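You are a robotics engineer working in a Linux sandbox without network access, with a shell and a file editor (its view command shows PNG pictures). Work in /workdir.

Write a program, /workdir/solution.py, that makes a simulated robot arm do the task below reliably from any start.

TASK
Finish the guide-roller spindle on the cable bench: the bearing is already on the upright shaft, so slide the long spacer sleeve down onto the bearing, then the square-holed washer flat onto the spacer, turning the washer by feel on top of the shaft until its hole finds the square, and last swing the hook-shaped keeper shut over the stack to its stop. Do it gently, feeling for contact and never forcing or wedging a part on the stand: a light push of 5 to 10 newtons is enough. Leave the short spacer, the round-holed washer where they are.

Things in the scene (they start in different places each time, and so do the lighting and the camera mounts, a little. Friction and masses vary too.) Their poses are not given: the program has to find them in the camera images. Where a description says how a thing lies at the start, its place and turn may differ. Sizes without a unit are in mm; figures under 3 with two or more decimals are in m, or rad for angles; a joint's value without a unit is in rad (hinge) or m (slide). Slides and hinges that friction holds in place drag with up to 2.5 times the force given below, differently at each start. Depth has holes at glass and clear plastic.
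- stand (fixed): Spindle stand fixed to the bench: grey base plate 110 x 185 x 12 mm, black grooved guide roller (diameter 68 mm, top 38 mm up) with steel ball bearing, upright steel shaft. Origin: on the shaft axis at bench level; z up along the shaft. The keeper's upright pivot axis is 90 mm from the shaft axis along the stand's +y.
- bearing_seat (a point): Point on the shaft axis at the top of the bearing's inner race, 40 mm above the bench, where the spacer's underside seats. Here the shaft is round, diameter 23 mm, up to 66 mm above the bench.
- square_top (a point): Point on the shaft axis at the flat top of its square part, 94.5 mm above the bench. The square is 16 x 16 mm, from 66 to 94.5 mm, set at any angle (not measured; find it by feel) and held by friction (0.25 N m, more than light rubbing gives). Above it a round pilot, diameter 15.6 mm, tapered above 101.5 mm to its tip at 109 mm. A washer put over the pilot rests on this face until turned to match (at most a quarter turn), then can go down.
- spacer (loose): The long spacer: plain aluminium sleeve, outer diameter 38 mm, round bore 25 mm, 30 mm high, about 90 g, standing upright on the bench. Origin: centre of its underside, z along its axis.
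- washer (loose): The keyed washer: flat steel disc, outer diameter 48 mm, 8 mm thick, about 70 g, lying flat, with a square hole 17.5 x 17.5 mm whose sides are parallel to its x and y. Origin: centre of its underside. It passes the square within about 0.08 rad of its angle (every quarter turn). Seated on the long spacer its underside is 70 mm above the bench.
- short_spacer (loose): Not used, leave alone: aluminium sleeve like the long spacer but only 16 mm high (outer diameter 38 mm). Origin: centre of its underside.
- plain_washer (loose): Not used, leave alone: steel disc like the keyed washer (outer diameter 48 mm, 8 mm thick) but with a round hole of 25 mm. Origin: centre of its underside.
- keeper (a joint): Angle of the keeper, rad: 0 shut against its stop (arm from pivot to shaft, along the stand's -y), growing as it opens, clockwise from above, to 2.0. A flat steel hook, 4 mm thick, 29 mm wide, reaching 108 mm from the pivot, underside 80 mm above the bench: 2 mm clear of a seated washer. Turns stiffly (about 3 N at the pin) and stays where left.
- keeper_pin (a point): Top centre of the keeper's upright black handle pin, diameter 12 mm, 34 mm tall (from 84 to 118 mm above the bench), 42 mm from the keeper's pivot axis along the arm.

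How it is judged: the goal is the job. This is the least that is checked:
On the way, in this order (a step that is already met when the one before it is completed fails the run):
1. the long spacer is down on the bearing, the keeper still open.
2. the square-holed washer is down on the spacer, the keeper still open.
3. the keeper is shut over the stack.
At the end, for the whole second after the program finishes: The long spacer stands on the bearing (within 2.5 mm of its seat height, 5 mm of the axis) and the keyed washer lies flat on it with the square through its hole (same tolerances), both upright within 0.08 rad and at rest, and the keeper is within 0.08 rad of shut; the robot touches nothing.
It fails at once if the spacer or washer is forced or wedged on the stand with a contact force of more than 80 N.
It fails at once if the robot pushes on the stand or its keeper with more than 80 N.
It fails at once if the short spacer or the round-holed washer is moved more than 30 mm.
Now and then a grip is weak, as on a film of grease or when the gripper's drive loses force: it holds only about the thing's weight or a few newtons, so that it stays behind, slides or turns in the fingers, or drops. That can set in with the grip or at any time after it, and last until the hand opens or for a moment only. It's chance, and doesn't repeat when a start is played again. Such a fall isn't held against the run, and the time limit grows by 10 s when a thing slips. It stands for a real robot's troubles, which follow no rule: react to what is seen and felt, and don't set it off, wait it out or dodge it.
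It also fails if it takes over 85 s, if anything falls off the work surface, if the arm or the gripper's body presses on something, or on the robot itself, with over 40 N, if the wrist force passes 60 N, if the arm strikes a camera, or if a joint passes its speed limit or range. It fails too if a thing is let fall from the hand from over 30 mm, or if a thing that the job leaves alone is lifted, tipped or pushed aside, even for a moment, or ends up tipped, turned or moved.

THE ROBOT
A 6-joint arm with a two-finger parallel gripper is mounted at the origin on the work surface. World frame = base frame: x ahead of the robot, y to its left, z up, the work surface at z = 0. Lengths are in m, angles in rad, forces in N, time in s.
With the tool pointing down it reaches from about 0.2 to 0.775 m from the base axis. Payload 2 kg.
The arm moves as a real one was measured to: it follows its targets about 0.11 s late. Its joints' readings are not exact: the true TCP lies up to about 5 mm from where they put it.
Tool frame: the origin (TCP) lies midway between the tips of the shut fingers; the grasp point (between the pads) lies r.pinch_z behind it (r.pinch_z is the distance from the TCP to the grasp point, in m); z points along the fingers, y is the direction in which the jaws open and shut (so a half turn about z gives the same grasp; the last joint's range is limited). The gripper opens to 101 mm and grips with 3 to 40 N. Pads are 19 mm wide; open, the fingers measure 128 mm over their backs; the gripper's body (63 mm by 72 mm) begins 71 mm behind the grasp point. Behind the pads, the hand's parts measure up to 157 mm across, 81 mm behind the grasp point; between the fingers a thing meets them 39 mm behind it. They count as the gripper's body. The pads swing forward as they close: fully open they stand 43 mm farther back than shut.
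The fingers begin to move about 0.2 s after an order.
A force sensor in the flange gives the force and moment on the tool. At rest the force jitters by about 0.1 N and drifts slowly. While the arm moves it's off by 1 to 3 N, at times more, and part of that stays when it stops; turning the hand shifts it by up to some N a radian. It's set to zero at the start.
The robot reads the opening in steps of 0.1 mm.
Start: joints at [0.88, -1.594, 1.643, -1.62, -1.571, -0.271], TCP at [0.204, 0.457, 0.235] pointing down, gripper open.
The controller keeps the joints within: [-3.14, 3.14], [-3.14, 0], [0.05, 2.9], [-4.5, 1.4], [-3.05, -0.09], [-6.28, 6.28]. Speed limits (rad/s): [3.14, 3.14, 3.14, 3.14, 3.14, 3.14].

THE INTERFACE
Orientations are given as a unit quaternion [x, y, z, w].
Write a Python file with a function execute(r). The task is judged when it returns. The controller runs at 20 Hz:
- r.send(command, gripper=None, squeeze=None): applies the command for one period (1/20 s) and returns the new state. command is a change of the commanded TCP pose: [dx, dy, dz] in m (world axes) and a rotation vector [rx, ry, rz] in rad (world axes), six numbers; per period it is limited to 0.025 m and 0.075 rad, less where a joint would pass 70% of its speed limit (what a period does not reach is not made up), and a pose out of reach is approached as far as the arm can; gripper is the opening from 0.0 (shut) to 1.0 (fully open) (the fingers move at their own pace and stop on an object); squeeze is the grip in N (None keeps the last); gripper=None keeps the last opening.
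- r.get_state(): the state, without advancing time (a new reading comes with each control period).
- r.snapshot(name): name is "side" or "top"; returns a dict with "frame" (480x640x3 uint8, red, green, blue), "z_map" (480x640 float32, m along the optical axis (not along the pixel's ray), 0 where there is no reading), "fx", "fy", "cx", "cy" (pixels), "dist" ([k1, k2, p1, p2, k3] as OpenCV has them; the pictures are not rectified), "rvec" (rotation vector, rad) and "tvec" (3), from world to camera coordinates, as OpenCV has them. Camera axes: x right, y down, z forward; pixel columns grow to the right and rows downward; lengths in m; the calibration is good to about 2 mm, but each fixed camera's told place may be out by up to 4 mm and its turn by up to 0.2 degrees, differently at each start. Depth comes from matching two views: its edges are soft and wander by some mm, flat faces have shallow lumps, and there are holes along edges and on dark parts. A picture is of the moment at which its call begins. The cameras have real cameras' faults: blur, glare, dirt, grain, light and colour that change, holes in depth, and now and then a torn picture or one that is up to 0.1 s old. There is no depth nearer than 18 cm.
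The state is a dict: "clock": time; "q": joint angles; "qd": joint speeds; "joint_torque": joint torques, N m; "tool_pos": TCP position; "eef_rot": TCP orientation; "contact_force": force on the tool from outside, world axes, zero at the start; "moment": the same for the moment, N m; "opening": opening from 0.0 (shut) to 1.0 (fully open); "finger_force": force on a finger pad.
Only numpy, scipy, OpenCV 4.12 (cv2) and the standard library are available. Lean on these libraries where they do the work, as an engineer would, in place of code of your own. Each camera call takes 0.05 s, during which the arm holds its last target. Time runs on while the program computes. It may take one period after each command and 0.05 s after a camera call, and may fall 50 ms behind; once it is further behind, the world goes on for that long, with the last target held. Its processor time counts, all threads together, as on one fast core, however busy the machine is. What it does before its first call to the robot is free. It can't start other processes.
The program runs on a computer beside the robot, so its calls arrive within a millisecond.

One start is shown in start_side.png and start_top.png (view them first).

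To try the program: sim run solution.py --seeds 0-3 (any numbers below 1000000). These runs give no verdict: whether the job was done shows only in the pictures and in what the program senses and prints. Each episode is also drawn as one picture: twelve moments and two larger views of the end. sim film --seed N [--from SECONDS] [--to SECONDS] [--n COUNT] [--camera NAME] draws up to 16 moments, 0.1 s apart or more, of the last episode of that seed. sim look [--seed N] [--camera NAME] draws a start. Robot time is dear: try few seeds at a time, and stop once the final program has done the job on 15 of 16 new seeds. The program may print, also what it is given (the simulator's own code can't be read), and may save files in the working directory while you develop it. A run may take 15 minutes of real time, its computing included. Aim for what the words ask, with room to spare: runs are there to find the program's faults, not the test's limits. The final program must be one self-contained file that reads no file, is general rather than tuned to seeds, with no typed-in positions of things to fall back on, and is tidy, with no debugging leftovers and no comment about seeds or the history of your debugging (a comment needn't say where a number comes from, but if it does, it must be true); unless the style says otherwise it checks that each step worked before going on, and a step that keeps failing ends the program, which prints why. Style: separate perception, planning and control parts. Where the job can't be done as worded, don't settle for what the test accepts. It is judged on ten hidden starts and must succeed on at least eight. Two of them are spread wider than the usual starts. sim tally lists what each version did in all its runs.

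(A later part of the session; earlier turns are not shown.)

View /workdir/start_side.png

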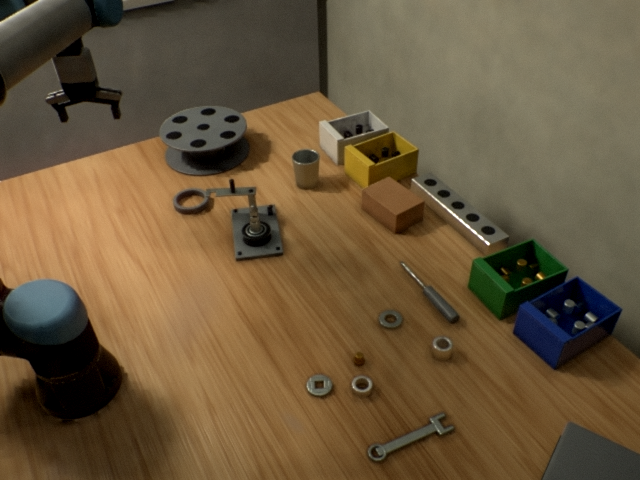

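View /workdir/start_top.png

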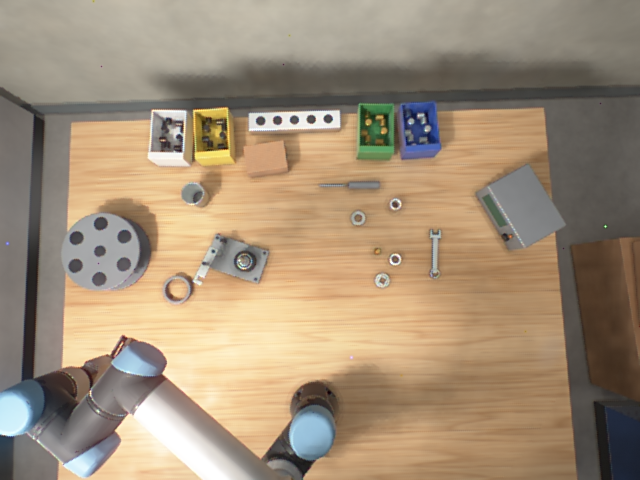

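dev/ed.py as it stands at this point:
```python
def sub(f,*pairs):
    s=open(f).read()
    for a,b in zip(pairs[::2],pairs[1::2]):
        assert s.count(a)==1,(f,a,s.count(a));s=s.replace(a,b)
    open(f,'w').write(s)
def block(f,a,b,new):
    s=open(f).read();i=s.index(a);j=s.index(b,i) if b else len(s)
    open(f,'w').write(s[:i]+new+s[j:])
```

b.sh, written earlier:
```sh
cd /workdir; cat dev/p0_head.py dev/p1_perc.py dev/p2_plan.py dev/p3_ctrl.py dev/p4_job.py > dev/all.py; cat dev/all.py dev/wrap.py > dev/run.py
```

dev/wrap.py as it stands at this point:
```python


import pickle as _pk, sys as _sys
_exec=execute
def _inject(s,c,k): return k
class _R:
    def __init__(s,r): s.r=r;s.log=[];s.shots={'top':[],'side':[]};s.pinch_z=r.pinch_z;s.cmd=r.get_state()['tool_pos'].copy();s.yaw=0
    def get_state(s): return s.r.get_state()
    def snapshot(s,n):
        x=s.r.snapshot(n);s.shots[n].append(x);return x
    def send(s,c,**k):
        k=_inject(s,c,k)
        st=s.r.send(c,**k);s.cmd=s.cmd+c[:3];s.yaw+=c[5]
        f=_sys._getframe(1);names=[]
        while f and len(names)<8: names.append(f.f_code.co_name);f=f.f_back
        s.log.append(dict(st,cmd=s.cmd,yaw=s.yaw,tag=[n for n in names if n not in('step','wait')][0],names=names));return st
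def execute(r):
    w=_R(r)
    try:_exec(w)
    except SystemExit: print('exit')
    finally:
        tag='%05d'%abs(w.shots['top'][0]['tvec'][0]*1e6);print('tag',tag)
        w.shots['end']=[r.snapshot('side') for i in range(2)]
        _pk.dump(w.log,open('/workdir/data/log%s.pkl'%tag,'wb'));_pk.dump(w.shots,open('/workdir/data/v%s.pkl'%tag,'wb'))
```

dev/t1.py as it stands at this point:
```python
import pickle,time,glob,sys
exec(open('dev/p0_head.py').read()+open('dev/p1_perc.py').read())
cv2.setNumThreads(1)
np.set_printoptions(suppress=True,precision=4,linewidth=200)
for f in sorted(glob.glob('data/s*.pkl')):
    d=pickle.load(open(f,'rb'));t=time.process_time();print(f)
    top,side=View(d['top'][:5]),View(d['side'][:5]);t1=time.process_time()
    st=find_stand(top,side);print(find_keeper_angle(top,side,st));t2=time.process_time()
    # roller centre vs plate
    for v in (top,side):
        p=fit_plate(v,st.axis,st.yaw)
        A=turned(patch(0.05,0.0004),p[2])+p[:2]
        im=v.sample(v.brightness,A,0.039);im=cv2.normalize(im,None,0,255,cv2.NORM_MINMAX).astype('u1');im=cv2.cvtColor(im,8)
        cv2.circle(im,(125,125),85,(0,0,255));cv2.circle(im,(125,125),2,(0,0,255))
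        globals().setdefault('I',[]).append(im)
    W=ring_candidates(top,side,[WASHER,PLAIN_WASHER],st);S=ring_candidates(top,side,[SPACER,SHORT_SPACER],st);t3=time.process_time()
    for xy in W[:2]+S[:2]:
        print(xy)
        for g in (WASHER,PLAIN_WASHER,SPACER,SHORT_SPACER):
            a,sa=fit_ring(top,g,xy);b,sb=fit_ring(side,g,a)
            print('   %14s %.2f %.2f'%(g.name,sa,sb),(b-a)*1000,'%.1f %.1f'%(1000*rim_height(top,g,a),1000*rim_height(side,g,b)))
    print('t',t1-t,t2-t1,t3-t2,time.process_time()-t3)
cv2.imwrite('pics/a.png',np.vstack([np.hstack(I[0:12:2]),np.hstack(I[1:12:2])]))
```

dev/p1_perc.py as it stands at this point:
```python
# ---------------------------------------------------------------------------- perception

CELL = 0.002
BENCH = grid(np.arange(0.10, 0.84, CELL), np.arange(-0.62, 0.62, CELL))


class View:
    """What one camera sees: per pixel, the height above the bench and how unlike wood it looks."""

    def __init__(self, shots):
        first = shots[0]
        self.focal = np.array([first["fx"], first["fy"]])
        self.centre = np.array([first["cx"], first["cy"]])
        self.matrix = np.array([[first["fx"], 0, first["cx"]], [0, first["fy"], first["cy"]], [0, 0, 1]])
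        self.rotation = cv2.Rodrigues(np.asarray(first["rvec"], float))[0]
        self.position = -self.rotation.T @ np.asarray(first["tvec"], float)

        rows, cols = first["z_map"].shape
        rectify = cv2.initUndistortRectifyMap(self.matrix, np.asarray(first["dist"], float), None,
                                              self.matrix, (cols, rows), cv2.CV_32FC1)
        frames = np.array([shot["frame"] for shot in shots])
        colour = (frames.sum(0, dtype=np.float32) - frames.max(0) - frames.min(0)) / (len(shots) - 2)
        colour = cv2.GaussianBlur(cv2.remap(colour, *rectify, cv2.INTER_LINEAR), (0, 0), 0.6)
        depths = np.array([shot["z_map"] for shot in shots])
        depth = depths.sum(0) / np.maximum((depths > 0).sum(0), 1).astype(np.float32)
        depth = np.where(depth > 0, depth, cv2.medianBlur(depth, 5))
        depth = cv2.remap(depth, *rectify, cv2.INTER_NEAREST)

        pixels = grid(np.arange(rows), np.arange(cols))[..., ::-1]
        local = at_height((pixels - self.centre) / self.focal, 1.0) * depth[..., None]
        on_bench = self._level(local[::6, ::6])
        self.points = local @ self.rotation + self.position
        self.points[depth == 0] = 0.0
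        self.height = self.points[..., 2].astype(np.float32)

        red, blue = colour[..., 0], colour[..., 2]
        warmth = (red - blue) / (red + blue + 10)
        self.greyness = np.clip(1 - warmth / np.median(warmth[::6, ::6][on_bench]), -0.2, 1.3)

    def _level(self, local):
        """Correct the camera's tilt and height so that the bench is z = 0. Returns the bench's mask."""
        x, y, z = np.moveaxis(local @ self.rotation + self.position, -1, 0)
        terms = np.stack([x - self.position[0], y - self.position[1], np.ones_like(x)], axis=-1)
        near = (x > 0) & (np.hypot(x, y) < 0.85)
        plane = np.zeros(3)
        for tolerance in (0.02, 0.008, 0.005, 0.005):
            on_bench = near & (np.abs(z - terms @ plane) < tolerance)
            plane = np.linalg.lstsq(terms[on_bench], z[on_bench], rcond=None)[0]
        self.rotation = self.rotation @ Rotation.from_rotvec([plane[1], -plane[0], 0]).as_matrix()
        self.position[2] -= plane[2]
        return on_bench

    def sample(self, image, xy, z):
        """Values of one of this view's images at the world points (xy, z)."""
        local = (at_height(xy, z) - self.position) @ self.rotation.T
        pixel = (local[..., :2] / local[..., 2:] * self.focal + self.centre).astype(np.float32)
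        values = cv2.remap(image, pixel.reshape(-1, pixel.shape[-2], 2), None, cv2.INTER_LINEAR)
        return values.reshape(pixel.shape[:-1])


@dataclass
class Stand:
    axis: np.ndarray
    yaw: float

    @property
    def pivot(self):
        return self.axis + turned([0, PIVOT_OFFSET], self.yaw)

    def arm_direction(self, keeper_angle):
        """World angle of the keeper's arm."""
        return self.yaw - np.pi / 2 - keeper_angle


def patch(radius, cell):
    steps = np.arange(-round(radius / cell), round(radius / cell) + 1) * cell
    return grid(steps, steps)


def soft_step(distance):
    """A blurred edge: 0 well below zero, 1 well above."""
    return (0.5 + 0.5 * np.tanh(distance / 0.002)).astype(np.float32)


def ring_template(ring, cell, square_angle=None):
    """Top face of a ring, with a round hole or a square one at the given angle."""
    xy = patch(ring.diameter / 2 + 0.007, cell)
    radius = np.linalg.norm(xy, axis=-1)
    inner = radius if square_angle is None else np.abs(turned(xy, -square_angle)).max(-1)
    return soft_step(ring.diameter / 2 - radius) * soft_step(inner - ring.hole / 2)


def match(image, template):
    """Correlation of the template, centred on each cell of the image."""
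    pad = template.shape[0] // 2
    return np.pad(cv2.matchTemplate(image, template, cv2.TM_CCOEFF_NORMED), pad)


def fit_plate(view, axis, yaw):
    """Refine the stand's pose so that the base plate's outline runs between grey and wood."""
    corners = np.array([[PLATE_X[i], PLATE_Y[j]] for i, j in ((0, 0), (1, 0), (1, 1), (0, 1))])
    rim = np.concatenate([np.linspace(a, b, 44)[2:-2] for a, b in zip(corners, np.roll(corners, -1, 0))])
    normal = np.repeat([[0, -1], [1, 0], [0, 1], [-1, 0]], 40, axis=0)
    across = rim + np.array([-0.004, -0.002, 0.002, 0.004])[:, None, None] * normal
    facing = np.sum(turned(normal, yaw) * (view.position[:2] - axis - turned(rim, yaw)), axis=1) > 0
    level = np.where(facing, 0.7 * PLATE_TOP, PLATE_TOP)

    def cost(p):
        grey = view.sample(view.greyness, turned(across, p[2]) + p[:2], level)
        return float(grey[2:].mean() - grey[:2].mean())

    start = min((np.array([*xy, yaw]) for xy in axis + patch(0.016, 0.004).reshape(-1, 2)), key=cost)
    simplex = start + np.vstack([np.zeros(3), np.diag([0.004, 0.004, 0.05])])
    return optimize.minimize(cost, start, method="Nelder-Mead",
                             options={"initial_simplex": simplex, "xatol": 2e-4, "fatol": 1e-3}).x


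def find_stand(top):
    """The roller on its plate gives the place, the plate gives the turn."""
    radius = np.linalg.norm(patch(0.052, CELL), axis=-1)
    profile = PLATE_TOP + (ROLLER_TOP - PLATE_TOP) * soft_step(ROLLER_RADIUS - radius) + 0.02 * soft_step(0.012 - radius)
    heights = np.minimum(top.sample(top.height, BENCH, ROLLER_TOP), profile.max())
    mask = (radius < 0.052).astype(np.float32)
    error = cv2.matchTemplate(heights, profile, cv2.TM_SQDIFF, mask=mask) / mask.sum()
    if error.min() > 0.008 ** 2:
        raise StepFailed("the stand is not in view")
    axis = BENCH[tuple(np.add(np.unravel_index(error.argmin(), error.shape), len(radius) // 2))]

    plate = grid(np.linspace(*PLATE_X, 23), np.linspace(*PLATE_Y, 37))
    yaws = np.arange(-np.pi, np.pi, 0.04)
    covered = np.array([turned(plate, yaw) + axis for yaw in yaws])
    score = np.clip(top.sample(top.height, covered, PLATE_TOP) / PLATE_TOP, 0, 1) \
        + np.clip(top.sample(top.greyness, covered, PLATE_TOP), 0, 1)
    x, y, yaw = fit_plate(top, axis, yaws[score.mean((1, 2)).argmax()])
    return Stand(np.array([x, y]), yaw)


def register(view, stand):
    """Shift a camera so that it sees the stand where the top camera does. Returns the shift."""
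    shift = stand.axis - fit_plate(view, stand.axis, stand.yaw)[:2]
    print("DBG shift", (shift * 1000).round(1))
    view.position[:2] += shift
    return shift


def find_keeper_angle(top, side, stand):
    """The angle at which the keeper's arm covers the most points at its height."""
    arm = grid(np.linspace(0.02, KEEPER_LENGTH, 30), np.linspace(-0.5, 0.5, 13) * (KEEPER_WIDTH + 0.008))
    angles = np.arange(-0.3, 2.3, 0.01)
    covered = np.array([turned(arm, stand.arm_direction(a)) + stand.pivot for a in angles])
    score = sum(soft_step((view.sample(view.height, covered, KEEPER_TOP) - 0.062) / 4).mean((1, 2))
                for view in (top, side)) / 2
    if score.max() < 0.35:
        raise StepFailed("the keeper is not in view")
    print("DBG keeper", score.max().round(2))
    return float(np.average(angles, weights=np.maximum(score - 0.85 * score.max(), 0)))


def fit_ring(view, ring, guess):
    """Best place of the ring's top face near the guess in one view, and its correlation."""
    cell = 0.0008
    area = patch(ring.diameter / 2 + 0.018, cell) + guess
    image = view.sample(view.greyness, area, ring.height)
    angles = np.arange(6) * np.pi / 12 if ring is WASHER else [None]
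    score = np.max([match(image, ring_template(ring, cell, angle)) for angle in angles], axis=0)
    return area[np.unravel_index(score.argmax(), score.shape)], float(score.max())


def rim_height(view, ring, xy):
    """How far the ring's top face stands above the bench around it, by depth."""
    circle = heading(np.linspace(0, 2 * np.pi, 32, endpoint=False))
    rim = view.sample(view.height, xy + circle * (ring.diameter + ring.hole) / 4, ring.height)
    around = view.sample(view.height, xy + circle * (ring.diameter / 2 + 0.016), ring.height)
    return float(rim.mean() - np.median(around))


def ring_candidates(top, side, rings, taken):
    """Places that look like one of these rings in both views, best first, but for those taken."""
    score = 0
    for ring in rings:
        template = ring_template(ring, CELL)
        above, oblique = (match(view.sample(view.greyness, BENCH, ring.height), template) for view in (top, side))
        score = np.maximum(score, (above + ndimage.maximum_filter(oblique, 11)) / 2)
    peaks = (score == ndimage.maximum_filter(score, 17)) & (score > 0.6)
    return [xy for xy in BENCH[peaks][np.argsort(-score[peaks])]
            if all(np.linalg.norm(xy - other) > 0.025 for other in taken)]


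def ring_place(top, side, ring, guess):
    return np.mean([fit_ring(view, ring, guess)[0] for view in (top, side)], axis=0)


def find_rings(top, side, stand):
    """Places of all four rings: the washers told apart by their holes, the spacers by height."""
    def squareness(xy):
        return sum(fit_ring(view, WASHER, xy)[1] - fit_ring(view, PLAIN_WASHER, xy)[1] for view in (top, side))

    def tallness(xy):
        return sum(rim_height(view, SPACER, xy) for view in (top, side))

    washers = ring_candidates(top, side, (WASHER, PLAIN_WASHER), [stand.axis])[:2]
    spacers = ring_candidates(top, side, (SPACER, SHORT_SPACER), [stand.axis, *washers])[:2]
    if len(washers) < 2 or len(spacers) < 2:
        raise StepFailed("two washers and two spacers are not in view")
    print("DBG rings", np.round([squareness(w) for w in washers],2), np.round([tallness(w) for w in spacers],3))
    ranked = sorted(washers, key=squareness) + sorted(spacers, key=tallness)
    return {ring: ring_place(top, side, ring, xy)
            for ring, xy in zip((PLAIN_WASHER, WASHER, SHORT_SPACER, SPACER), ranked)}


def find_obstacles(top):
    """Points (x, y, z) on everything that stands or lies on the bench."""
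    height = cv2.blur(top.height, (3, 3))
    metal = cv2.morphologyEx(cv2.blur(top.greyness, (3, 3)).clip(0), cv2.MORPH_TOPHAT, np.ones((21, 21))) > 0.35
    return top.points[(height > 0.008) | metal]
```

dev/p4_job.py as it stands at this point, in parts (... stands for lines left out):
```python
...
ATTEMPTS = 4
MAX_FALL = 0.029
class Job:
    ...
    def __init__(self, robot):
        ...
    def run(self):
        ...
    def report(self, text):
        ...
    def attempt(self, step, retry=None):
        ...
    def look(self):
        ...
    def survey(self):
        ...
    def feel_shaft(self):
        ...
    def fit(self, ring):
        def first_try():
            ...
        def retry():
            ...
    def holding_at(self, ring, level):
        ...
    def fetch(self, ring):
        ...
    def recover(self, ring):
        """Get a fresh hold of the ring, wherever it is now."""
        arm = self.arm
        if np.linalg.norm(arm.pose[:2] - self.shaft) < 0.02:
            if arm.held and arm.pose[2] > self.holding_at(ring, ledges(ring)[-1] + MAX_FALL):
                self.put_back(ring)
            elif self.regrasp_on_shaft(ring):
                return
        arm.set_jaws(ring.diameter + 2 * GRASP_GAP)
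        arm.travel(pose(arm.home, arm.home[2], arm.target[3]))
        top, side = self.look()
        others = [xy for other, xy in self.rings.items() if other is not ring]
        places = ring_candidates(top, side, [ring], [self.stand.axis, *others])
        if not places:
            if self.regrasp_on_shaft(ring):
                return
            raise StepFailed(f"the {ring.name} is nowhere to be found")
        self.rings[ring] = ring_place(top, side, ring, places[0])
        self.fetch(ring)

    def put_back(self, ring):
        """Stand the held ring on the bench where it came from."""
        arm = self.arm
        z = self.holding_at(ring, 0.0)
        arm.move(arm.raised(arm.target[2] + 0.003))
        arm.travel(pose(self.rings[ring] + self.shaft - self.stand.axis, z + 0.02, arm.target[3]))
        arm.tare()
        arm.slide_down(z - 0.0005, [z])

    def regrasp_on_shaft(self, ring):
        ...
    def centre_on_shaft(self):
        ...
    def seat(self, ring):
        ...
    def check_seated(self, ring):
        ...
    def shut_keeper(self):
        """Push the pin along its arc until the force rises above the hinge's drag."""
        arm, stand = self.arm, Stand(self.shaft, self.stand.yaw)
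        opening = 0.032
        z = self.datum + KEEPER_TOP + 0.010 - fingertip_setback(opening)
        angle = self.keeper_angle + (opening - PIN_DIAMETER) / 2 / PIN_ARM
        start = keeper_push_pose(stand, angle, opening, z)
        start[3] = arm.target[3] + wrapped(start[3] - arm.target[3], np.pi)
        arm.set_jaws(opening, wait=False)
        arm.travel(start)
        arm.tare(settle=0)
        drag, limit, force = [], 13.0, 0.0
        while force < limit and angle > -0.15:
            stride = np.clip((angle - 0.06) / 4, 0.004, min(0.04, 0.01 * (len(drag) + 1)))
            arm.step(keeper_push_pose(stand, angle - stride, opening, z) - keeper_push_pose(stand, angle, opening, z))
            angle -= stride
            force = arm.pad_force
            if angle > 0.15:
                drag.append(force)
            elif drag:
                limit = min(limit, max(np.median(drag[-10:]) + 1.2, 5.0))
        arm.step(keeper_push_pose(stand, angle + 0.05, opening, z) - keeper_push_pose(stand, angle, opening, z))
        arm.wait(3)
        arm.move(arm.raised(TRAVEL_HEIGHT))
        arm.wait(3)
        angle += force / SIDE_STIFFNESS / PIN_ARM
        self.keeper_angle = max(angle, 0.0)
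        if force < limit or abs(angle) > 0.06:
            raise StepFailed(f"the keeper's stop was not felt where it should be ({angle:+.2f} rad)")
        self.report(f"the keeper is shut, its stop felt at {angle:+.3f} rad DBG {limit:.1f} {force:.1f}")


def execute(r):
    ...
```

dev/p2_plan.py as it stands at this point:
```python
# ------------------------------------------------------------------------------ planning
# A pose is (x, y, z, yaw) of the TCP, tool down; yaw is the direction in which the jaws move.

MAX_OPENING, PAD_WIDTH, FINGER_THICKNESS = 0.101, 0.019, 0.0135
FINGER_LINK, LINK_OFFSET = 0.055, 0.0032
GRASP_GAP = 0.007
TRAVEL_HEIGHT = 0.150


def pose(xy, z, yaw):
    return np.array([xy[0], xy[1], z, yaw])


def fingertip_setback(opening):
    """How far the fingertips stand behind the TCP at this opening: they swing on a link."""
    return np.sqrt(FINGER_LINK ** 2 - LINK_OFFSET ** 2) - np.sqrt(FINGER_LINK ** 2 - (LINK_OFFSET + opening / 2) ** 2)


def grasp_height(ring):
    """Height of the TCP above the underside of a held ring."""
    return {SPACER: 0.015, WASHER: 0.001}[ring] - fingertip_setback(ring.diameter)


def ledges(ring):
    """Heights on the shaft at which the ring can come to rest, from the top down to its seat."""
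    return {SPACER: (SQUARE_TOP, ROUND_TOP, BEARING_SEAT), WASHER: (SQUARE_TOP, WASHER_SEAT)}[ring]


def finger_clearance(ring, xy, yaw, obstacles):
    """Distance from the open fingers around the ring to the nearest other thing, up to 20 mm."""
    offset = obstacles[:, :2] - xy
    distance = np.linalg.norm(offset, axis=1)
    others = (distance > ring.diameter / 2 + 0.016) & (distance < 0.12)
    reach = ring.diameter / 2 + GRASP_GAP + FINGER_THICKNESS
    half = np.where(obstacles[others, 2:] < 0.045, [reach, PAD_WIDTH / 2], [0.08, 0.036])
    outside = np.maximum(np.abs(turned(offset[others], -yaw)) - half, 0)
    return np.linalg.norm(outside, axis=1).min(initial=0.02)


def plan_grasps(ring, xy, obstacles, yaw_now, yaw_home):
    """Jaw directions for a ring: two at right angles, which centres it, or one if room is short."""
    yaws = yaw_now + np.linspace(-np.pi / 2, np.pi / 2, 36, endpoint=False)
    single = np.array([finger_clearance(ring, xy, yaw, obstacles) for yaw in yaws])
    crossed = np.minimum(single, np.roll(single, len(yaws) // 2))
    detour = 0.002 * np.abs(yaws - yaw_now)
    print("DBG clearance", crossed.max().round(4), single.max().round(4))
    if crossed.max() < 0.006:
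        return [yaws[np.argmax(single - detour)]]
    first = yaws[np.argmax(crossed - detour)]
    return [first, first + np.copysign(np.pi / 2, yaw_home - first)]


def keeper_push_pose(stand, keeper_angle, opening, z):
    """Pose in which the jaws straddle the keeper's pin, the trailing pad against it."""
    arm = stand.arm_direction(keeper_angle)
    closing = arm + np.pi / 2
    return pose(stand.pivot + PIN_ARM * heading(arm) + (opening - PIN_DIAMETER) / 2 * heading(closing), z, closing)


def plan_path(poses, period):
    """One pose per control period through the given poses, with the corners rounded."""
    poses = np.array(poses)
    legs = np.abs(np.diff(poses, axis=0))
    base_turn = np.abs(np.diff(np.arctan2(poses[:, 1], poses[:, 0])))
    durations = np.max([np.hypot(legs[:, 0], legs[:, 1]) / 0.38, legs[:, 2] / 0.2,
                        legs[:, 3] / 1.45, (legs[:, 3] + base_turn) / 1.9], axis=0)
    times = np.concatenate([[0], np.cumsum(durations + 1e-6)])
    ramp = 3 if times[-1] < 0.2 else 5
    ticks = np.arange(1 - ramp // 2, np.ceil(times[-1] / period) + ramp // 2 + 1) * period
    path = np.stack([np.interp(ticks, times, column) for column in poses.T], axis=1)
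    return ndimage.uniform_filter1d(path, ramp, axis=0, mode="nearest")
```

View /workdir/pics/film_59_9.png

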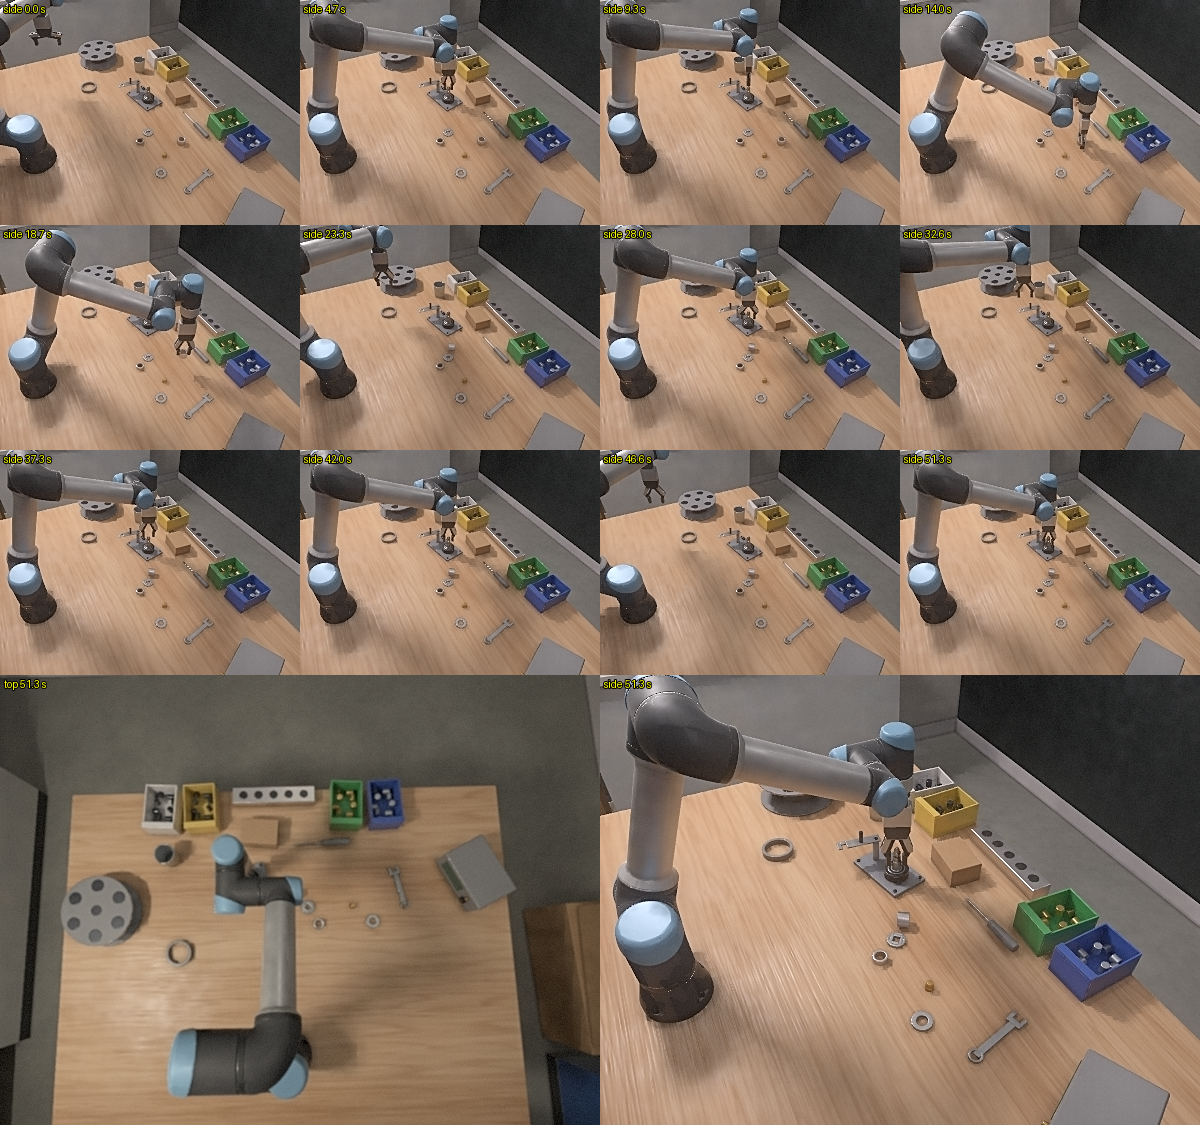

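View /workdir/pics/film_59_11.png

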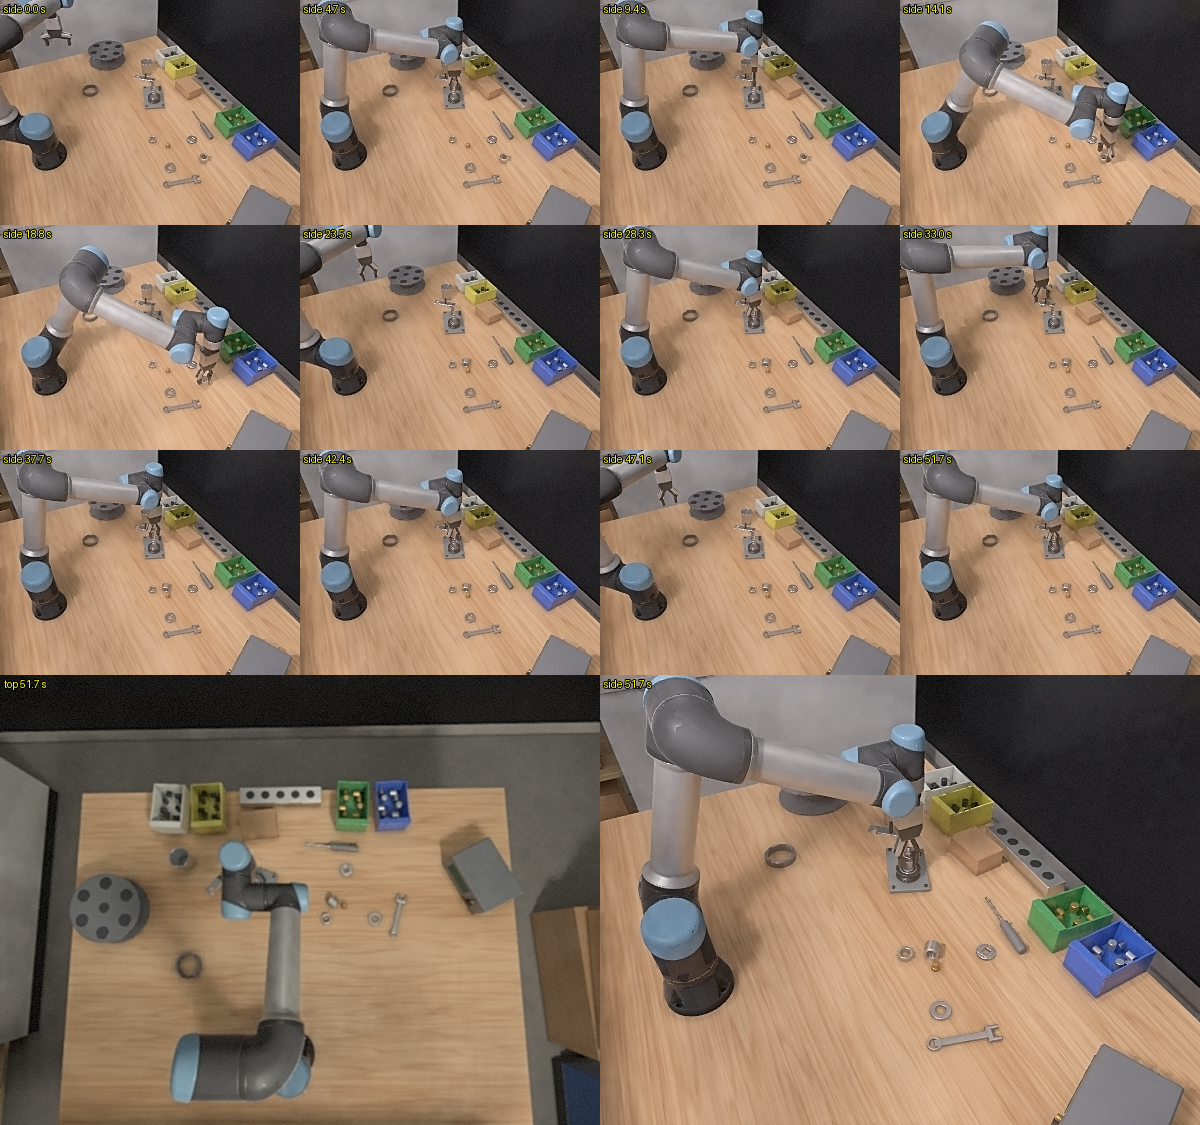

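```bash
cd /workdir/dev; rm -f ../data/v*.pkl; python3 - <<'E'
from ed import *
sub('wrap.py',"_pk.dump(w.shots,open","_pk.dump(w.shots['end'],open")
sub('p1_perc.py','def ring_candidates(top, side, rings, taken):','def ring_candidates(top, side, rings, taken, least=0.6):','(score > 0.6)','(score > least)',
'def find_obstacles','''def find_ring_again(top, side, ring, taken):
    """Place of a ring that may have moved, or None if it is not lying flat on the bench."""
    places = ring_candidates(top, side, [ring], taken, least=0.68)
    return ring_place(top, side, ring, places[0]) if places else None


def find_obstacles''')
block('p4_job.py',"        others = [xy for other","    def put_back",'''        for moved in dict.fromkeys([WASHER, ring]):  # a falling spacer may have nudged the washer
            others = [xy for other, xy in self.rings.items() if other not in (moved, ring)]
            place = find_ring_again(top, side, moved, [self.stand.axis, *others])
            if place is not None:
                self.rings[moved] = place
        if place is not None:
            self.fetch(ring)
        elif not self.regrasp_on_shaft(ring):
            raise StepFailed(f"the {ring.name} is neither flat on the bench nor on the shaft")

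''')
E
cd ..; sh dev/b.sh
(cat dev/run.py dev/inj.py; echo "def _when(s,L,c,key): return L['tag']=='slide_down' and L['tool_pos'][2]<(0.112,0.096)[key]") > dev/run2.py
(cat dev/run.py; cat <<'E'
_f=Job.fetch
def _fetch(s,ring):
    _f(s,ring); s.arm.move(s.arm.target+([0.0025,-0.0025,0,0] if ring is SPACER else [-0.0018,0.0015,0,0])); s.arm.wait(3)
Job.fetch=_fetch
E
) > dev/run3.py
F="DBG \(keeper\|rings\|clear\|shift\|bench\)"; sim run dev/run2.py --seeds 12 | grep -v "$F";  sim run dev/run3.py --seeds 13-14 | grep -v "$F"
```

```text
seed 12: ran (51.28 s, 0.23 s of it while the program computed)
  peaks (forces smoothed over 0.04 s; joint_speed as a share of its limit): {'wrist_N': 9.77, 'joint_speed': 0.46}
  printed:
     10.8 s: DBG shaft off [-1.5  1.8] datum -2.9
    inject 0 19.9333 [0.548 0.179 0.111]
     20.2 s: the long spacer slipped out of the fingers; trying again
     24.8 s: DBG ended at 40.2 xy [0.1 0. ]
     26.6 s: the long spacer is seated, its top +0.1 mm from nominal
    inject 1 37.4333 [0.548 0.179 0.096]
     37.7 s: the keyed washer slipped out of the fingers; trying again
     41.6 s: DBG ended at 70.2 xy [ 0.1 -0. ]
     43.5 s: the keyed washer is seated, its top +0.1 mm from nominal
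     49.9 s: the keeper is shut, its stop felt at -0.009 rad DBG 6.3 6.7
    tag 53016
seed 12 drawn, picture: /workdir/pics/film_60_12.png
1 run
seed 13: ran (65.93 s, 0.28 s of it while the program computed)
  peaks (forces smoothed over 0.04 s; joint_speed as a share of its limit): {'wrist_N': 8.5, 'joint_speed': 0.46}
  printed:
     11.3 s: DBG shaft off [-1.   0.1] datum -2.9
     23.0 s: DBG stopped at 95.3 xy [ 2.5 -2.5]
     33.4 s: DBG ended at 41.1 xy [0.1 0.2]
     35.2 s: the long spacer is seated, its top +0.1 mm from nominal
     48.3 s: DBG stopped at 94.7 xy [-0.8  0.7]
     55.4 s: DBG ended at 70.7 xy [-1.1  0.1]
     57.3 s: the keyed washer is seated, its top +0.1 mm from nominal
     64.5 s: the keeper is shut, its stop felt at -0.007 rad DBG 5.8 6.0
    tag 34605
seed 14: ran (64.73 s, 0.33 s of it while the program computed)
  peaks (forces smoothed over 0.04 s; joint_speed as a share of its limit): {'wrist_N': 8.19, 'joint_speed': 0.52}
  printed:
     11.1 s: DBG shaft off [ 1.3 -3.2] datum -2.8
     23.9 s: DBG stopped at 94.4 xy [ 2.5 -2.7]
     34.5 s: DBG ended at 40.5 xy [0.2 0.1]
     36.3 s: the long spacer is seated, its top +0.1 mm from nominal
     48.7 s: DBG stopped at 94.8 xy [-0.6  0.8]
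     54.4 s: DBG ended at 70.4 xy [-0.8  0.5]
     56.3 s: the keyed washer is seated, its top +0.1 mm from nominal
     63.3 s: the keeper is shut, its stop felt at -0.002 rad DBG 5.2 5.4
    tag 60418
seed 13 drawn, picture: /workdir/pics/film_62_13.png
seed 14 drawn, picture: /workdir/pics/film_62_14.png
2 run
```

```bash
cd /workdir; sed -i 's/ DBG {limit:.1f} {force:.1f}//' dev/p4_job.py; echo 'grep -v DBG dev/all.py > solution.py' >> dev/b.sh; sh dev/b.sh; sed -n '/- control/,$p' solution.py
```

```bash
cd /workdir; (cat dev/run.py; cat <<'E'
_f=Job.fetch;_n=[]
def _fetch(s,ring):
    _f(s,ring)
    if not _n: _n.append(1); s.arm.move(s.arm.target+pose(0.016*heading(s.arm.target[3]),0,0)); s.arm.wait(3)
Job.fetch=_fetch
E
) > dev/run3.py; sim run dev/run3.py --seeds 15 | grep -v "DBG \(keeper\|rings\|clear\|shift\)"
```

```text
# ------------------------------------------------------------------------------- control

PERIOD = 0.05
SENSOR_LEVER = 0.33  # from the force sensor to the fingers
SIDE_STIFFNESS = 8000.0  # N/m
TOUCH_FORCE, PRESS_FORCE = 2.2, 6.5
SIDE_GAIN, PRESS_GAIN, TWIST_GAIN = 3e-5, 8e-6, 0.1  # give per period, per N or N m
LIGHT_GRIP, SLIDING_GRIP, FIRM_GRIP = 4.0, 10.0, 20.0
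CREEP_SPEED, TOUCH_SPEED, SLIDE_SPEED = 0.003, 0.0045, 0.018


class Slipped(StepFailed):
    """The part is not, or not properly, in the fingers any more."""


def beyond(value, deadband):
    """The part of a value or vector that exceeds the deadband."""
    size = np.linalg.norm(value)
    return value * (1 - deadband / size) if size > deadband else value * 0.0


class Arm:
    """Tool-down motion, the gripper and the sense of touch."""

    def __init__(self, robot):
        self.robot = robot
        self.state = robot.get_state()
        self.target = np.zeros(4)
        self.target = self.pose
        self.home = self.pose
        self.bias = np.zeros(6)
        self.held = None

    @property
    def pose(self):
        jaws = Rotation.from_quat(self.state["eef_rot"]).apply([0, 1, 0])
        yaw = self.target[3] + wrapped(np.arctan2(jaws[1], jaws[0]) - self.target[3])
        return np.array([*self.state["tool_pos"], yaw])

    @property
    def opening(self):
        return self.state["opening"] * MAX_OPENING

    @property
    def wrench(self):
        return np.concatenate([self.state["contact_force"], self.state["moment"]]) - self.bias

    @property
    def push(self):
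        return self.wrench[2]

    @property
    def side_force(self):
        """Horizontal force at the fingers, taken from the moment, which is the quieter reading."""
        return np.array([-self.wrench[4], self.wrench[3]]) / SENSOR_LEVER

    @property
    def pad_force(self):
        """Force on both pads together."""
        return 2 * self.state["finger_force"]

    @property
    def unwinding(self):
        """The direction of turn (+1 or -1) that leads the wrist back toward its start."""
        return np.copysign(1.0, self.home[3] - self.target[3])

    def holds(self, ring):
        return -0.004 < self.opening - ring.diameter < 0.002

    def step(self, delta=(0, 0, 0, 0), **gripper):
        self.state = self.robot.send([*delta[:3], 0.0, 0.0, delta[3]], **gripper)
        self.target = self.target + delta
        if self.held and not self.holds(self.held):
            ring, self.held = self.held, None
            raise Slipped(f"the {ring.name} slipped out of the fingers")

    def wait(self, periods):
        for _ in range(periods):
            self.step()

    def move(self, *poses):
        for point in plan_path([self.target, *poses], PERIOD):
            self.step(point - self.target)

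    def raised(self, z):
        return pose(self.target, z, self.target[3])

    def travel(self, goal):
        """Go up, across and down to the goal, and make up for what the controller cut short."""
        height = max(TRAVEL_HEIGHT, goal[2])
        self.move(self.raised(max(TRAVEL_HEIGHT, self.target[2])), pose(goal, height, goal[3]), goal)
        for _ in range(3):
            self.wait(5)
            if np.all(np.abs(self.pose - goal) < [0.001, 0.001, 0.001, 0.01]):
                return
            self.wait(3)
            self.target = self.pose
            self.move(goal)
        raise StepFailed(f"the arm cannot reach {np.round(goal[:3], 3)}")

    def tare(self, settle=3):
        self.wait(settle)
        readings = []
        for _ in range(3):
            self.step()
            readings.append(self.wrench)
        self.bias = self.bias + np.mean(readings, axis=0)

    def set_jaws(self, opening, wait=True):
        self.held = None
        self.step(gripper=opening / MAX_OPENING)
        for count in range(25 if wait else 0):
            blocked = count > 5 and self.opening > opening and self.pad_force > 1.0
            if blocked or abs(self.opening - opening) < 0.002:
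                break
            self.step()

    def close_jaws(self, squeeze, opening=0.0):
        """Close until the fingers stop."""
        self.step(gripper=opening / MAX_OPENING, squeeze=squeeze)
        self.wait(4)
        openings = []
        while len(openings) < 3 or (np.ptp(openings[-3:]) > 0.00025 and len(openings) < 40):
            self.step()
            openings.append(self.opening)

    def give_way(self, twist=False):
        """One period's motion that yields to the side force and, if asked, to the twist."""
        shift = np.clip(SIDE_GAIN * beyond(self.side_force, 0.2), -0.0005, 0.0005)
        turn = np.clip(TWIST_GAIN * beyond(self.wrench[5], 0.025), -0.01, 0.01) if twist else 0.0
        return np.array([*shift, 0.0, turn])

    def centre_jaws(self, widest):
        """Pinch a fixed post lightly and shift along the jaws until both pads bear alike."""
        self.tare()
        self.close_jaws(LIGHT_GRIP)
        along, calm = heading(self.target[3]), 0
        for _ in range(100):
            if self.opening < 0.010:
                return False
            force = self.side_force @ along
            calm = calm + 1 if abs(force) < 0.8 else 0
            if calm == 4:
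                return True
            hurry = np.clip((self.opening - widest) / 10, 0, 0.0006)
            self.step(pose((SIDE_GAIN * force + hurry * np.tanh(force / 3)) * along, 0, 0))
        return False

    def touch_down(self, lowest):
        """Lower the empty fingers until they touch. Returns the fingertips' height there, or None."""
        self.tare(settle=1)
        while self.target[2] > lowest:
            self.step((0, 0, -TOUCH_SPEED * PERIOD, 0))
            if self.pad_force > 0.5 or self.push > 2 * TOUCH_FORCE:
                z = self.pose[2]
                self.step(self.raised(z + 0.001) - self.target)
                return z + fingertip_setback(self.opening)
        return None

    def touch_sideways(self, direction, reach):
        """Move sideways until the held part touches. Returns the place, or None."""
        stride = 0.0004
        for _ in range(round(reach / stride)):
            self.step(pose(stride * direction, 0, 0))
            if -self.side_force @ direction > 0.7:
                xy = self.pose[:2]
                self.step(pose(xy - stride * direction - self.target[:2], 0, 0))
                return xy
        return None

    def slide_down(self, lowest, careful_at):
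        """Lower the held part, yielding sideways and creeping near the heights given.

        Returns True if a light push does not move it any further, False on reaching `lowest`.
        """
        speed, pressed, yielding = CREEP_SPEED, [], 0
        while self.target[2] > lowest:
            z, delta = self.target[2], self.give_way(twist=True)
            rubbing = np.linalg.norm(self.side_force) > 1.5
            if self.push > TOUCH_FORCE:
                # On first touch, take back the distance by which the target runs ahead of the arm.
                ahead = max(self.pose[2] - z - 0.00025, 0.0) if speed > 0 else 0.0
                delta[2], speed = ahead + PRESS_GAIN * (self.push - PRESS_FORCE), 0.0
                pressed.append(z)
                yielding += 0.3 if rubbing else 1
            else:
                careful = rubbing or any(-0.0008 < z - level < 0.0022 for level in careful_at)
                speed = min(speed * 1.4 + 0.0004, CREEP_SPEED if careful else SLIDE_SPEED)
                delta[2], pressed = -speed * PERIOD, []
                yielding = 0 if speed == SLIDE_SPEED else yielding
            firm = len(pressed) >= 6 and pressed[-5] - z < 0.0001 and self.push > 0.8 * PRESS_FORCE
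            if firm or yielding > 30:
                return True
            self.step(delta)
        return False

    def turn_until_drop(self, last_yaw):
        """Turn the held part under a light push. Returns True as soon as it stops bearing."""
        stride = np.copysign(0.022, last_yaw - self.target[3])
        for _ in range(int((last_yaw - self.target[3]) / stride)):
            self.step(self.give_way() + [0, 0, PRESS_GAIN * (self.push - PRESS_FORCE), stride])
            if self.push < 0.4 * PRESS_FORCE:
                return True
        return False

    def ease_off(self, turn=0.0):
        """Lift the held part just clear of what it rests on, and zero the sense of touch."""
        self.step((0, 0, 0.001, turn))
        self.tare(settle=4)


# ----------------------------------------------------------------------------------- job

ATTEMPTS = 4
MAX_FALL = 0.029


class Job:
    """The steps of the job, each with its own check."""

    def __init__(self, robot):
        self.robot = robot
        self.arm = Arm(robot)
        self.stand = self.keeper_angle = self.rings = self.obstacles = None  # as the cameras see them
        self.shaft = None  # the shaft's axis in the arm's readings: first seen, then felt
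        self.datum = 0.0  # the arm's reading of bench level at the stand

    def run(self):
        self.attempt(self.survey)
        self.attempt(self.feel_shaft)
        self.fit(SPACER)
        self.fit(WASHER)
        self.attempt(self.shut_keeper)

    def report(self, text):
        print(f"{self.arm.state['clock']:5.1f} s: {text}")

    def attempt(self, step, retry=None):
        for _ in range(ATTEMPTS - 1):
            try:
                return step()
            except StepFailed as reason:
                self.report(f"{reason}; trying again")
                step = retry or step
        return step()

    def look(self):
        top, side = (View([self.robot.snapshot(name) for _ in range(5)]) for name in ("top", "side"))
        self.stand = self.stand or find_stand(top)
        shift = register(side, self.stand)
        if self.shaft is None:
            self.shaft = self.stand.axis - shift / 2
        self.obstacles = find_obstacles(top)
        return top, side

    def survey(self):
        top, side = self.look()
        self.keeper_angle = find_keeper_angle(top, side, self.stand)
        self.rings = find_rings(top, side, self.stand)

    def feel_shaft(self):
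        """Tie the arm's readings to the stand: pinch the shaft two ways, then touch its tip."""
        arm = self.arm
        arm.set_jaws(0.050, wait=False)
        arm.travel(pose(self.shaft, SQUARE_TOP - 0.010, arm.target[3]))
        for pinch in range(4):
            if pinch:
                arm.set_jaws(0.046)
                arm.move(arm.target + [0, 0, 0, arm.unwinding * np.pi / 2])
            if not arm.centre_jaws(SHAFT_DIAMETER):
                arm.set_jaws(0.050)
                raise StepFailed("the fingers do not find the shaft")
            correction, self.shaft = np.linalg.norm(arm.pose[:2] - self.shaft), arm.pose[:2]
            if pinch and correction < PAD_WIDTH / 4:  # else the pinch before was on the pads' edges
                break
        arm.set_jaws(0.030)
        arm.move(arm.raised(SHAFT_TIP + 0.006))
        arm.set_jaws(0.001)
        tip = arm.touch_down(SHAFT_TIP - 0.008)
        if tip is None:
            raise StepFailed("the fingers do not find the shaft's tip")
        self.datum = tip - SHAFT_TIP

    def fit(self, ring):
        def first_try():
            self.fetch(ring)
            self.seat(ring)

        def retry():
            self.recover(ring)
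            self.seat(ring)

        self.attempt(first_try, retry)
        del self.rings[ring]

    def holding_at(self, ring, level):
        """TCP height that puts the held ring's underside at this level on the stand."""
        return self.datum + level + grasp_height(ring)

    def fetch(self, ring):
        """Pick the ring from the bench, centred in the fingers, and bring it over the shaft."""
        arm = self.arm
        opening = ring.diameter + 2 * GRASP_GAP
        yaws = plan_grasps(ring, self.rings[ring], self.obstacles, arm.target[3], arm.home[3])
        xy = self.rings[ring] + self.shaft - self.stand.axis
        touching = self.datum - fingertip_setback(opening)
        arm.set_jaws(opening, wait=False)
        arm.travel(pose(xy, touching + 0.0035, yaws[0]))
        bench = arm.touch_down(touching - 0.006)
        if bench is None:
            raise StepFailed(f"the fingers do not find the bench beside the {ring.name}")
        z = bench + grasp_height(ring)
        arm.move(arm.raised(z))
        for yaw in yaws[1:]:
            arm.close_jaws(LIGHT_GRIP)
            arm.set_jaws(opening)
            above = touching + SPACER.height + 0.010
            arm.move(arm.raised(above), pose(xy, above, yaw), pose(xy, z, yaw))
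        arm.close_jaws(FIRM_GRIP)
        if not arm.holds(ring):
            raise StepFailed(f"the fingers missed the {ring.name}")
        arm.held = ring
        arm.travel(pose(self.shaft, self.holding_at(ring, SHAFT_TIP + 0.004), arm.target[3]))

    def recover(self, ring):
        """Get a fresh hold of the ring, wherever it is now."""
        arm = self.arm
        if np.linalg.norm(arm.pose[:2] - self.shaft) < 0.02:
            if arm.held and arm.pose[2] > self.holding_at(ring, ledges(ring)[-1] + MAX_FALL):
                self.put_back(ring)
            elif self.regrasp_on_shaft(ring):
                return
        arm.set_jaws(ring.diameter + 2 * GRASP_GAP)
        arm.travel(pose(arm.home, arm.home[2], arm.target[3]))
        top, side = self.look()
        for moved in dict.fromkeys([WASHER, ring]):  # a falling spacer may have nudged the washer
            others = [xy for other, xy in self.rings.items() if other not in (moved, ring)]
            place = find_ring_again(top, side, moved, [self.stand.axis, *others])
            if place is not None:
                self.rings[moved] = place
        if place is not None:
            self.fetch(ring)
        elif not self.regrasp_on_shaft(ring):
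            raise StepFailed(f"the {ring.name} is neither flat on the bench nor on the shaft")

    def put_back(self, ring):
        """Stand the held ring on the bench where it came from."""
        arm = self.arm
        z = self.holding_at(ring, 0.0)
        arm.move(arm.raised(arm.target[2] + 0.003))
        arm.travel(pose(self.rings[ring] + self.shaft - self.stand.axis, z + 0.02, arm.target[3]))
        arm.tare()
        arm.slide_down(z - 0.0005, [z])

    def regrasp_on_shaft(self, ring):
        """Feel for the ring at each ledge of the shaft, from the top down, and grip it."""
        arm = self.arm
        for level in ledges(ring):
            arm.set_jaws(ring.diameter + 2 * GRASP_GAP)
            goal = pose(self.shaft, self.holding_at(ring, level), arm.target[3])
            if np.linalg.norm(arm.target[:2] - self.shaft) > 0.005:
                arm.travel(goal)
            else:
                arm.move(goal)
            arm.close_jaws(SLIDING_GRIP, ring.diameter - 0.008)
            if arm.holds(ring):
                arm.held = ring
                arm.ease_off()
                return True
        return False

    def centre_on_shaft(self):
        """Lift the held ring off its ledge and find the middle of its play around the shaft."""
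        arm = self.arm
        arm.ease_off()
        for angle in (np.pi / 2, 0):
            direction = heading(arm.target[3] + angle)
            ends = [arm.touch_sideways(sign * direction, 0.012) for sign in (1, -1)]
            if ends[0] is None or ends[1] is None:
                raise Slipped("the part is not felt around the shaft")
            arm.move(pose(np.mean(ends, axis=0), *arm.target[2:]))
            arm.tare()

    def seat(self, ring):
        """Take the held ring down the shaft, let go, and check its height."""
        arm = self.arm
        levels = [self.holding_at(ring, level) for level in ledges(ring)]
        last_yaw = arm.target[3] + arm.unwinding * (np.pi / 2 + 0.2)
        arm.step(squeeze=SLIDING_GRIP)
        arm.tare(settle=1)
        centrings = 0
        while arm.slide_down(levels[-1] - 0.002, levels) and arm.pose[2] > levels[-1] + 0.002:
            if arm.pose[2] < levels[-1] + ring.height / 2 + 0.002:
                break  # it may hang low in the fingers and be seated already
            if ring is WASHER and arm.push < 0.65 * PRESS_FORCE:
                raise StepFailed(f"the {ring.name} yields in the fingers")
            if ring is WASHER and arm.turn_until_drop(last_yaw):
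                arm.ease_off(np.copysign(0.04, last_yaw - arm.target[3]))  # on to the middle of the play
                continue
            if centrings == 2:
                raise StepFailed(f"the {ring.name} does not go down the shaft")
            centrings += 1
            self.centre_on_shaft()
            last_yaw = arm.target[3] + arm.unwinding * (np.pi / 2 + 0.2)
        self.check_seated(ring)

    def check_seated(self, ring):
        """Let go and lay the fingertips on the ring's top face to measure its height."""
        arm = self.arm
        opening = 0.028
        top = self.datum + ledges(ring)[-1] + ring.height
        arm.step((0, 0, 0.0002, 0))
        arm.set_jaws(ring.diameter + 0.008)
        arm.move(pose(self.shaft, top + 0.0025 - fingertip_setback(opening), arm.target[3]))
        arm.set_jaws(opening)
        felt = arm.touch_down(arm.target[2] - 0.005)
        if felt is None or abs(felt - top) > 0.0015 or abs(arm.opening - opening) > 0.002:
            raise StepFailed(f"the {ring.name} is not on its seat")
        self.report(f"the {ring.name} is seated, its top {(felt - top) * 1000:+.1f} mm from nominal")

    def shut_keeper(self):
        """Push the pin along its arc until the force rises above the hinge's drag."""
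        arm, stand = self.arm, Stand(self.shaft, self.stand.yaw)
        opening = 0.032
        z = self.datum + KEEPER_TOP + 0.010 - fingertip_setback(opening)
        angle = self.keeper_angle + (opening - PIN_DIAMETER) / 2 / PIN_ARM
        start = keeper_push_pose(stand, angle, opening, z)
        start[3] = arm.target[3] + wrapped(start[3] - arm.target[3], np.pi)
        arm.set_jaws(opening, wait=False)
        arm.travel(start)
        arm.tare(settle=0)
        drag, limit, force = [], 13.0, 0.0
        while force < limit and angle > -0.15:
            stride = np.clip((angle - 0.06) / 4, 0.004, min(0.04, 0.01 * (len(drag) + 1)))
            arm.step(keeper_push_pose(stand, angle - stride, opening, z) - keeper_push_pose(stand, angle, opening, z))
            angle -= stride
            force = arm.pad_force
            if angle > 0.15:
                drag.append(force)
            elif drag:
                limit = min(limit, max(np.median(drag[-10:]) + 1.2, 5.0))
        arm.step(keeper_push_pose(stand, angle + 0.05, opening, z) - keeper_push_pose(stand, angle, opening, z))
        arm.wait(3)
        arm.move(arm.raised(TRAVEL_HEIGHT))
        arm.wait(3)
        angle += force / SIDE_STIFFNESS / PIN_ARM
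        self.keeper_angle = max(angle, 0.0)
        if force < limit or abs(angle) > 0.06:
            raise StepFailed(f"the keeper's stop was not felt where it should be ({angle:+.2f} rad)")
        self.report(f"the keeper is shut, its stop felt at {angle:+.3f} rad")


def execute(r):
    cv2.setNumThreads(1)
    job = Job(r)
    try:
        job.run()
    except StepFailed as reason:
        job.report(f"giving up: {reason}")
```

```text
seed 15: ran (80.93 s, 0.38 s of it while the program computed)
  peaks (forces smoothed over 0.04 s; joint_speed as a share of its limit): {'wrist_N': 13.67, 'joint_speed': 0.51}
  printed:
     11.2 s: DBG shaft off [-2.7  1.3] datum -2.9
     15.3 s: DBG bench 0.4
     22.8 s: DBG stopped at 109.0 xy [14.7 -6.4]
     26.1 s: the part is not felt around the shaft; trying again
     40.0 s: DBG bench 0.4
     52.7 s: DBG ended at 40.4 xy [ 0.1 -0. ]
     54.5 s: the long spacer is seated, its top +0.1 mm from nominal
     58.2 s: DBG bench 0.2
     66.0 s: DBG stopped at 94.9 xy [0.2 0.1]
     70.4 s: DBG ended at 70.4 xy [0.1 0. ]
     72.3 s: the keyed washer is seated, its top +0.1 mm from nominal
     79.5 s: the keeper is shut, its stop felt at -0.016 rad
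    tag 34170
seed 15 drawn, picture: /workdir/pics/film_63_15.png
1 run
```

```bash
cd /workdir/dev; python3 - <<'E'
from ed import *
f='p4_job.py'
sub(f,'self.attempt(self.shut_keeper)','self.attempt(self.shut_keeper, self.shut_keeper_again)',
'''        arm.travel(pose(arm.home, arm.home[2], arm.target[3]))
        top, side = self.look()
''','''        top, side = self.step_aside_and_look()
''',
'''    def survey(self):''','''    def step_aside_and_look(self):
        self.arm.travel(pose(self.arm.home, self.arm.home[2], self.arm.target[3]))
        return self.look()

    def survey(self):''',
'        arm.tare(settle=0)\n        drag','        drag',
'raise Slipped(','raise StepFailed(',
'''            arm.close_jaws(LIGHT_GRIP)
''','''            arm.close_jaws(LIGHT_GRIP, ring.diameter - 0.008)
            if arm.opening < ring.diameter - 0.004:
                raise StepFailed(f"the fingers missed the {ring.name}")
''',
'''rad")


def execute''','''rad")

    def shut_keeper_again(self):
        self.keeper_angle = find_keeper_angle(*self.step_aside_and_look(), self.stand)
        self.shut_keeper()


def execute''',
'    def attempt(self, step, retry=None):\n','    def attempt(self, step, retry=None):\n        """Run a step, and after each failure its retry. The last failure ends the job."""\n',
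'    def fit(self, ring):\n','    def fit(self, ring):\n        """Bring the ring from the bench to its seat on the shaft."""\n')
f='p3_ctrl.py'
block(f,'class Slipped','def beyond','');sub(f,'raise Slipped(','raise StepFailed(')
sub('p2_plan.py','    if crossed.max() < 0.006:','''    if single.max() < 0.002:
        raise StepFailed(f"there is no room for the fingers around the {ring.name}")
    if crossed.max() < 0.006:''')
E
cd ..; sh dev/b.sh; sim run solution.py --seeds 200-207
```

```text
seed 200: stopped at 95.01 s: out of time (95.01 s, 0.43 s of it while the program computed)
  peaks (forces smoothed over 0.04 s; joint_speed as a share of its limit): {'wrist_N': 57.8, 'joint_speed': 0.46}
  printed:
     29.4 s: the long spacer is seated, its top +0.1 mm from nominal
     48.4 s: the part is not felt around the shaft; trying again
     66.2 s: the keyed washer slipped out of the fingers; trying again
     90.1 s: the keyed washer is seated, its top +0.1 mm from nominal
seed 201: ran (58.54 s, 0.24 s of it while the program computed)
  peaks (forces smoothed over 0.04 s; joint_speed as a share of its limit): {'wrist_N': 10.07, 'joint_speed': 0.46}
  printed:
     31.2 s: the long spacer is seated, its top +0.0 mm from nominal
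     50.0 s: the keyed washer is seated, its top +0.1 mm from nominal
     57.2 s: the keeper is shut, its stop felt at -0.004 rad
seed 202: ran (70.14 s, 0.34 s of it while the program computed)
  peaks (forces smoothed over 0.04 s; joint_speed as a share of its limit): {'wrist_N': 9.96, 'joint_speed': 0.46}
  printed:
     28.8 s: the long spacer is seated, its top +0.1 mm from nominal
     36.4 s: the keyed washer slipped out of the fingers; trying again
     62.0 s: the keyed washer is seated, its top +0.1 mm from nominal
     68.8 s: the keeper is shut, its stop felt at -0.014 rad
seed 203: ran (55.69 s, 0.24 s of it while the program computed)
  peaks (forces smoothed over 0.04 s; joint_speed as a share of its limit): {'wrist_N': 9.07, 'joint_speed': 0.46}
  printed:
     28.7 s: the long spacer is seated, its top +0.1 mm from nominal
     47.0 s: the keyed washer is seated, its top +0.1 mm from nominal
     54.4 s: the keeper is shut, its stop felt at -0.014 rad
seed 204: ran (52.23 s, 0.28 s of it while the program computed)
  peaks (forces smoothed over 0.04 s; joint_speed as a share of its limit): {'wrist_N': 11.1, 'joint_speed': 0.57}
  printed:
     29.0 s: the long spacer is seated, its top +0.1 mm from nominal
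     44.3 s: the keyed washer is seated, its top +0.0 mm from nominal
     50.9 s: the keeper is shut, its stop felt at -0.033 rad
seed 205: ran (51.38 s, 0.23 s of it while the program computed)
  peaks (forces smoothed over 0.04 s; joint_speed as a share of its limit): {'wrist_N': 12.16, 'joint_speed': 0.46}
  printed:
     28.7 s: the long spacer is seated, its top +0.1 mm from nominal
     43.7 s: the keyed washer is seated, its top +0.1 mm from nominal
     50.1 s: the keeper is shut, its stop felt at -0.017 rad
seed 206: ran (61.2 s, 0.25 s of it while the program computed)
  peaks (forces smoothed over 0.04 s; joint_speed as a share of its limit): {'wrist_N': 12.91, 'joint_speed': 0.46}
  printed:
     29.9 s: the long spacer is seated, its top +0.1 mm from nominal
     43.8 s: the keyed washer yields in the fingers; trying again
     53.0 s: the keyed washer is seated, its top +0.1 mm from nominal
     59.9 s: the keeper is shut, its stop felt at -0.022 rad
seed 207: ran (58.03 s, 0.23 s of it while the program computed)
  peaks (forces smoothed over 0.04 s; joint_speed as a share of its limit): {'wrist_N': 13.24, 'joint_speed': 0.46}
  printed:
     29.3 s: the long spacer is seated, its top +0.1 mm from nominal
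     49.4 s: the keyed washer is seated, its top +0.1 mm from nominal
     56.7 s: the keeper is shut, its stop felt at -0.020 rad
seed 200 drawn, picture: /workdir/pics/film_71_200.png
seed 201 drawn, picture: /workdir/pics/film_71_201.png
seed 202 drawn, picture: /workdir/pics/film_71_202.png
seed 203 drawn, picture: /workdir/pics/film_71_203.png
seed 204 drawn, picture: /workdir/pics/film_71_204.png
seed 205 drawn, picture: /workdir/pics/film_71_205.png
seed 206 drawn, picture: /workdir/pics/film_71_206.png
seed 207 drawn, picture: /workdir/pics/film_71_207.png
8 run
```

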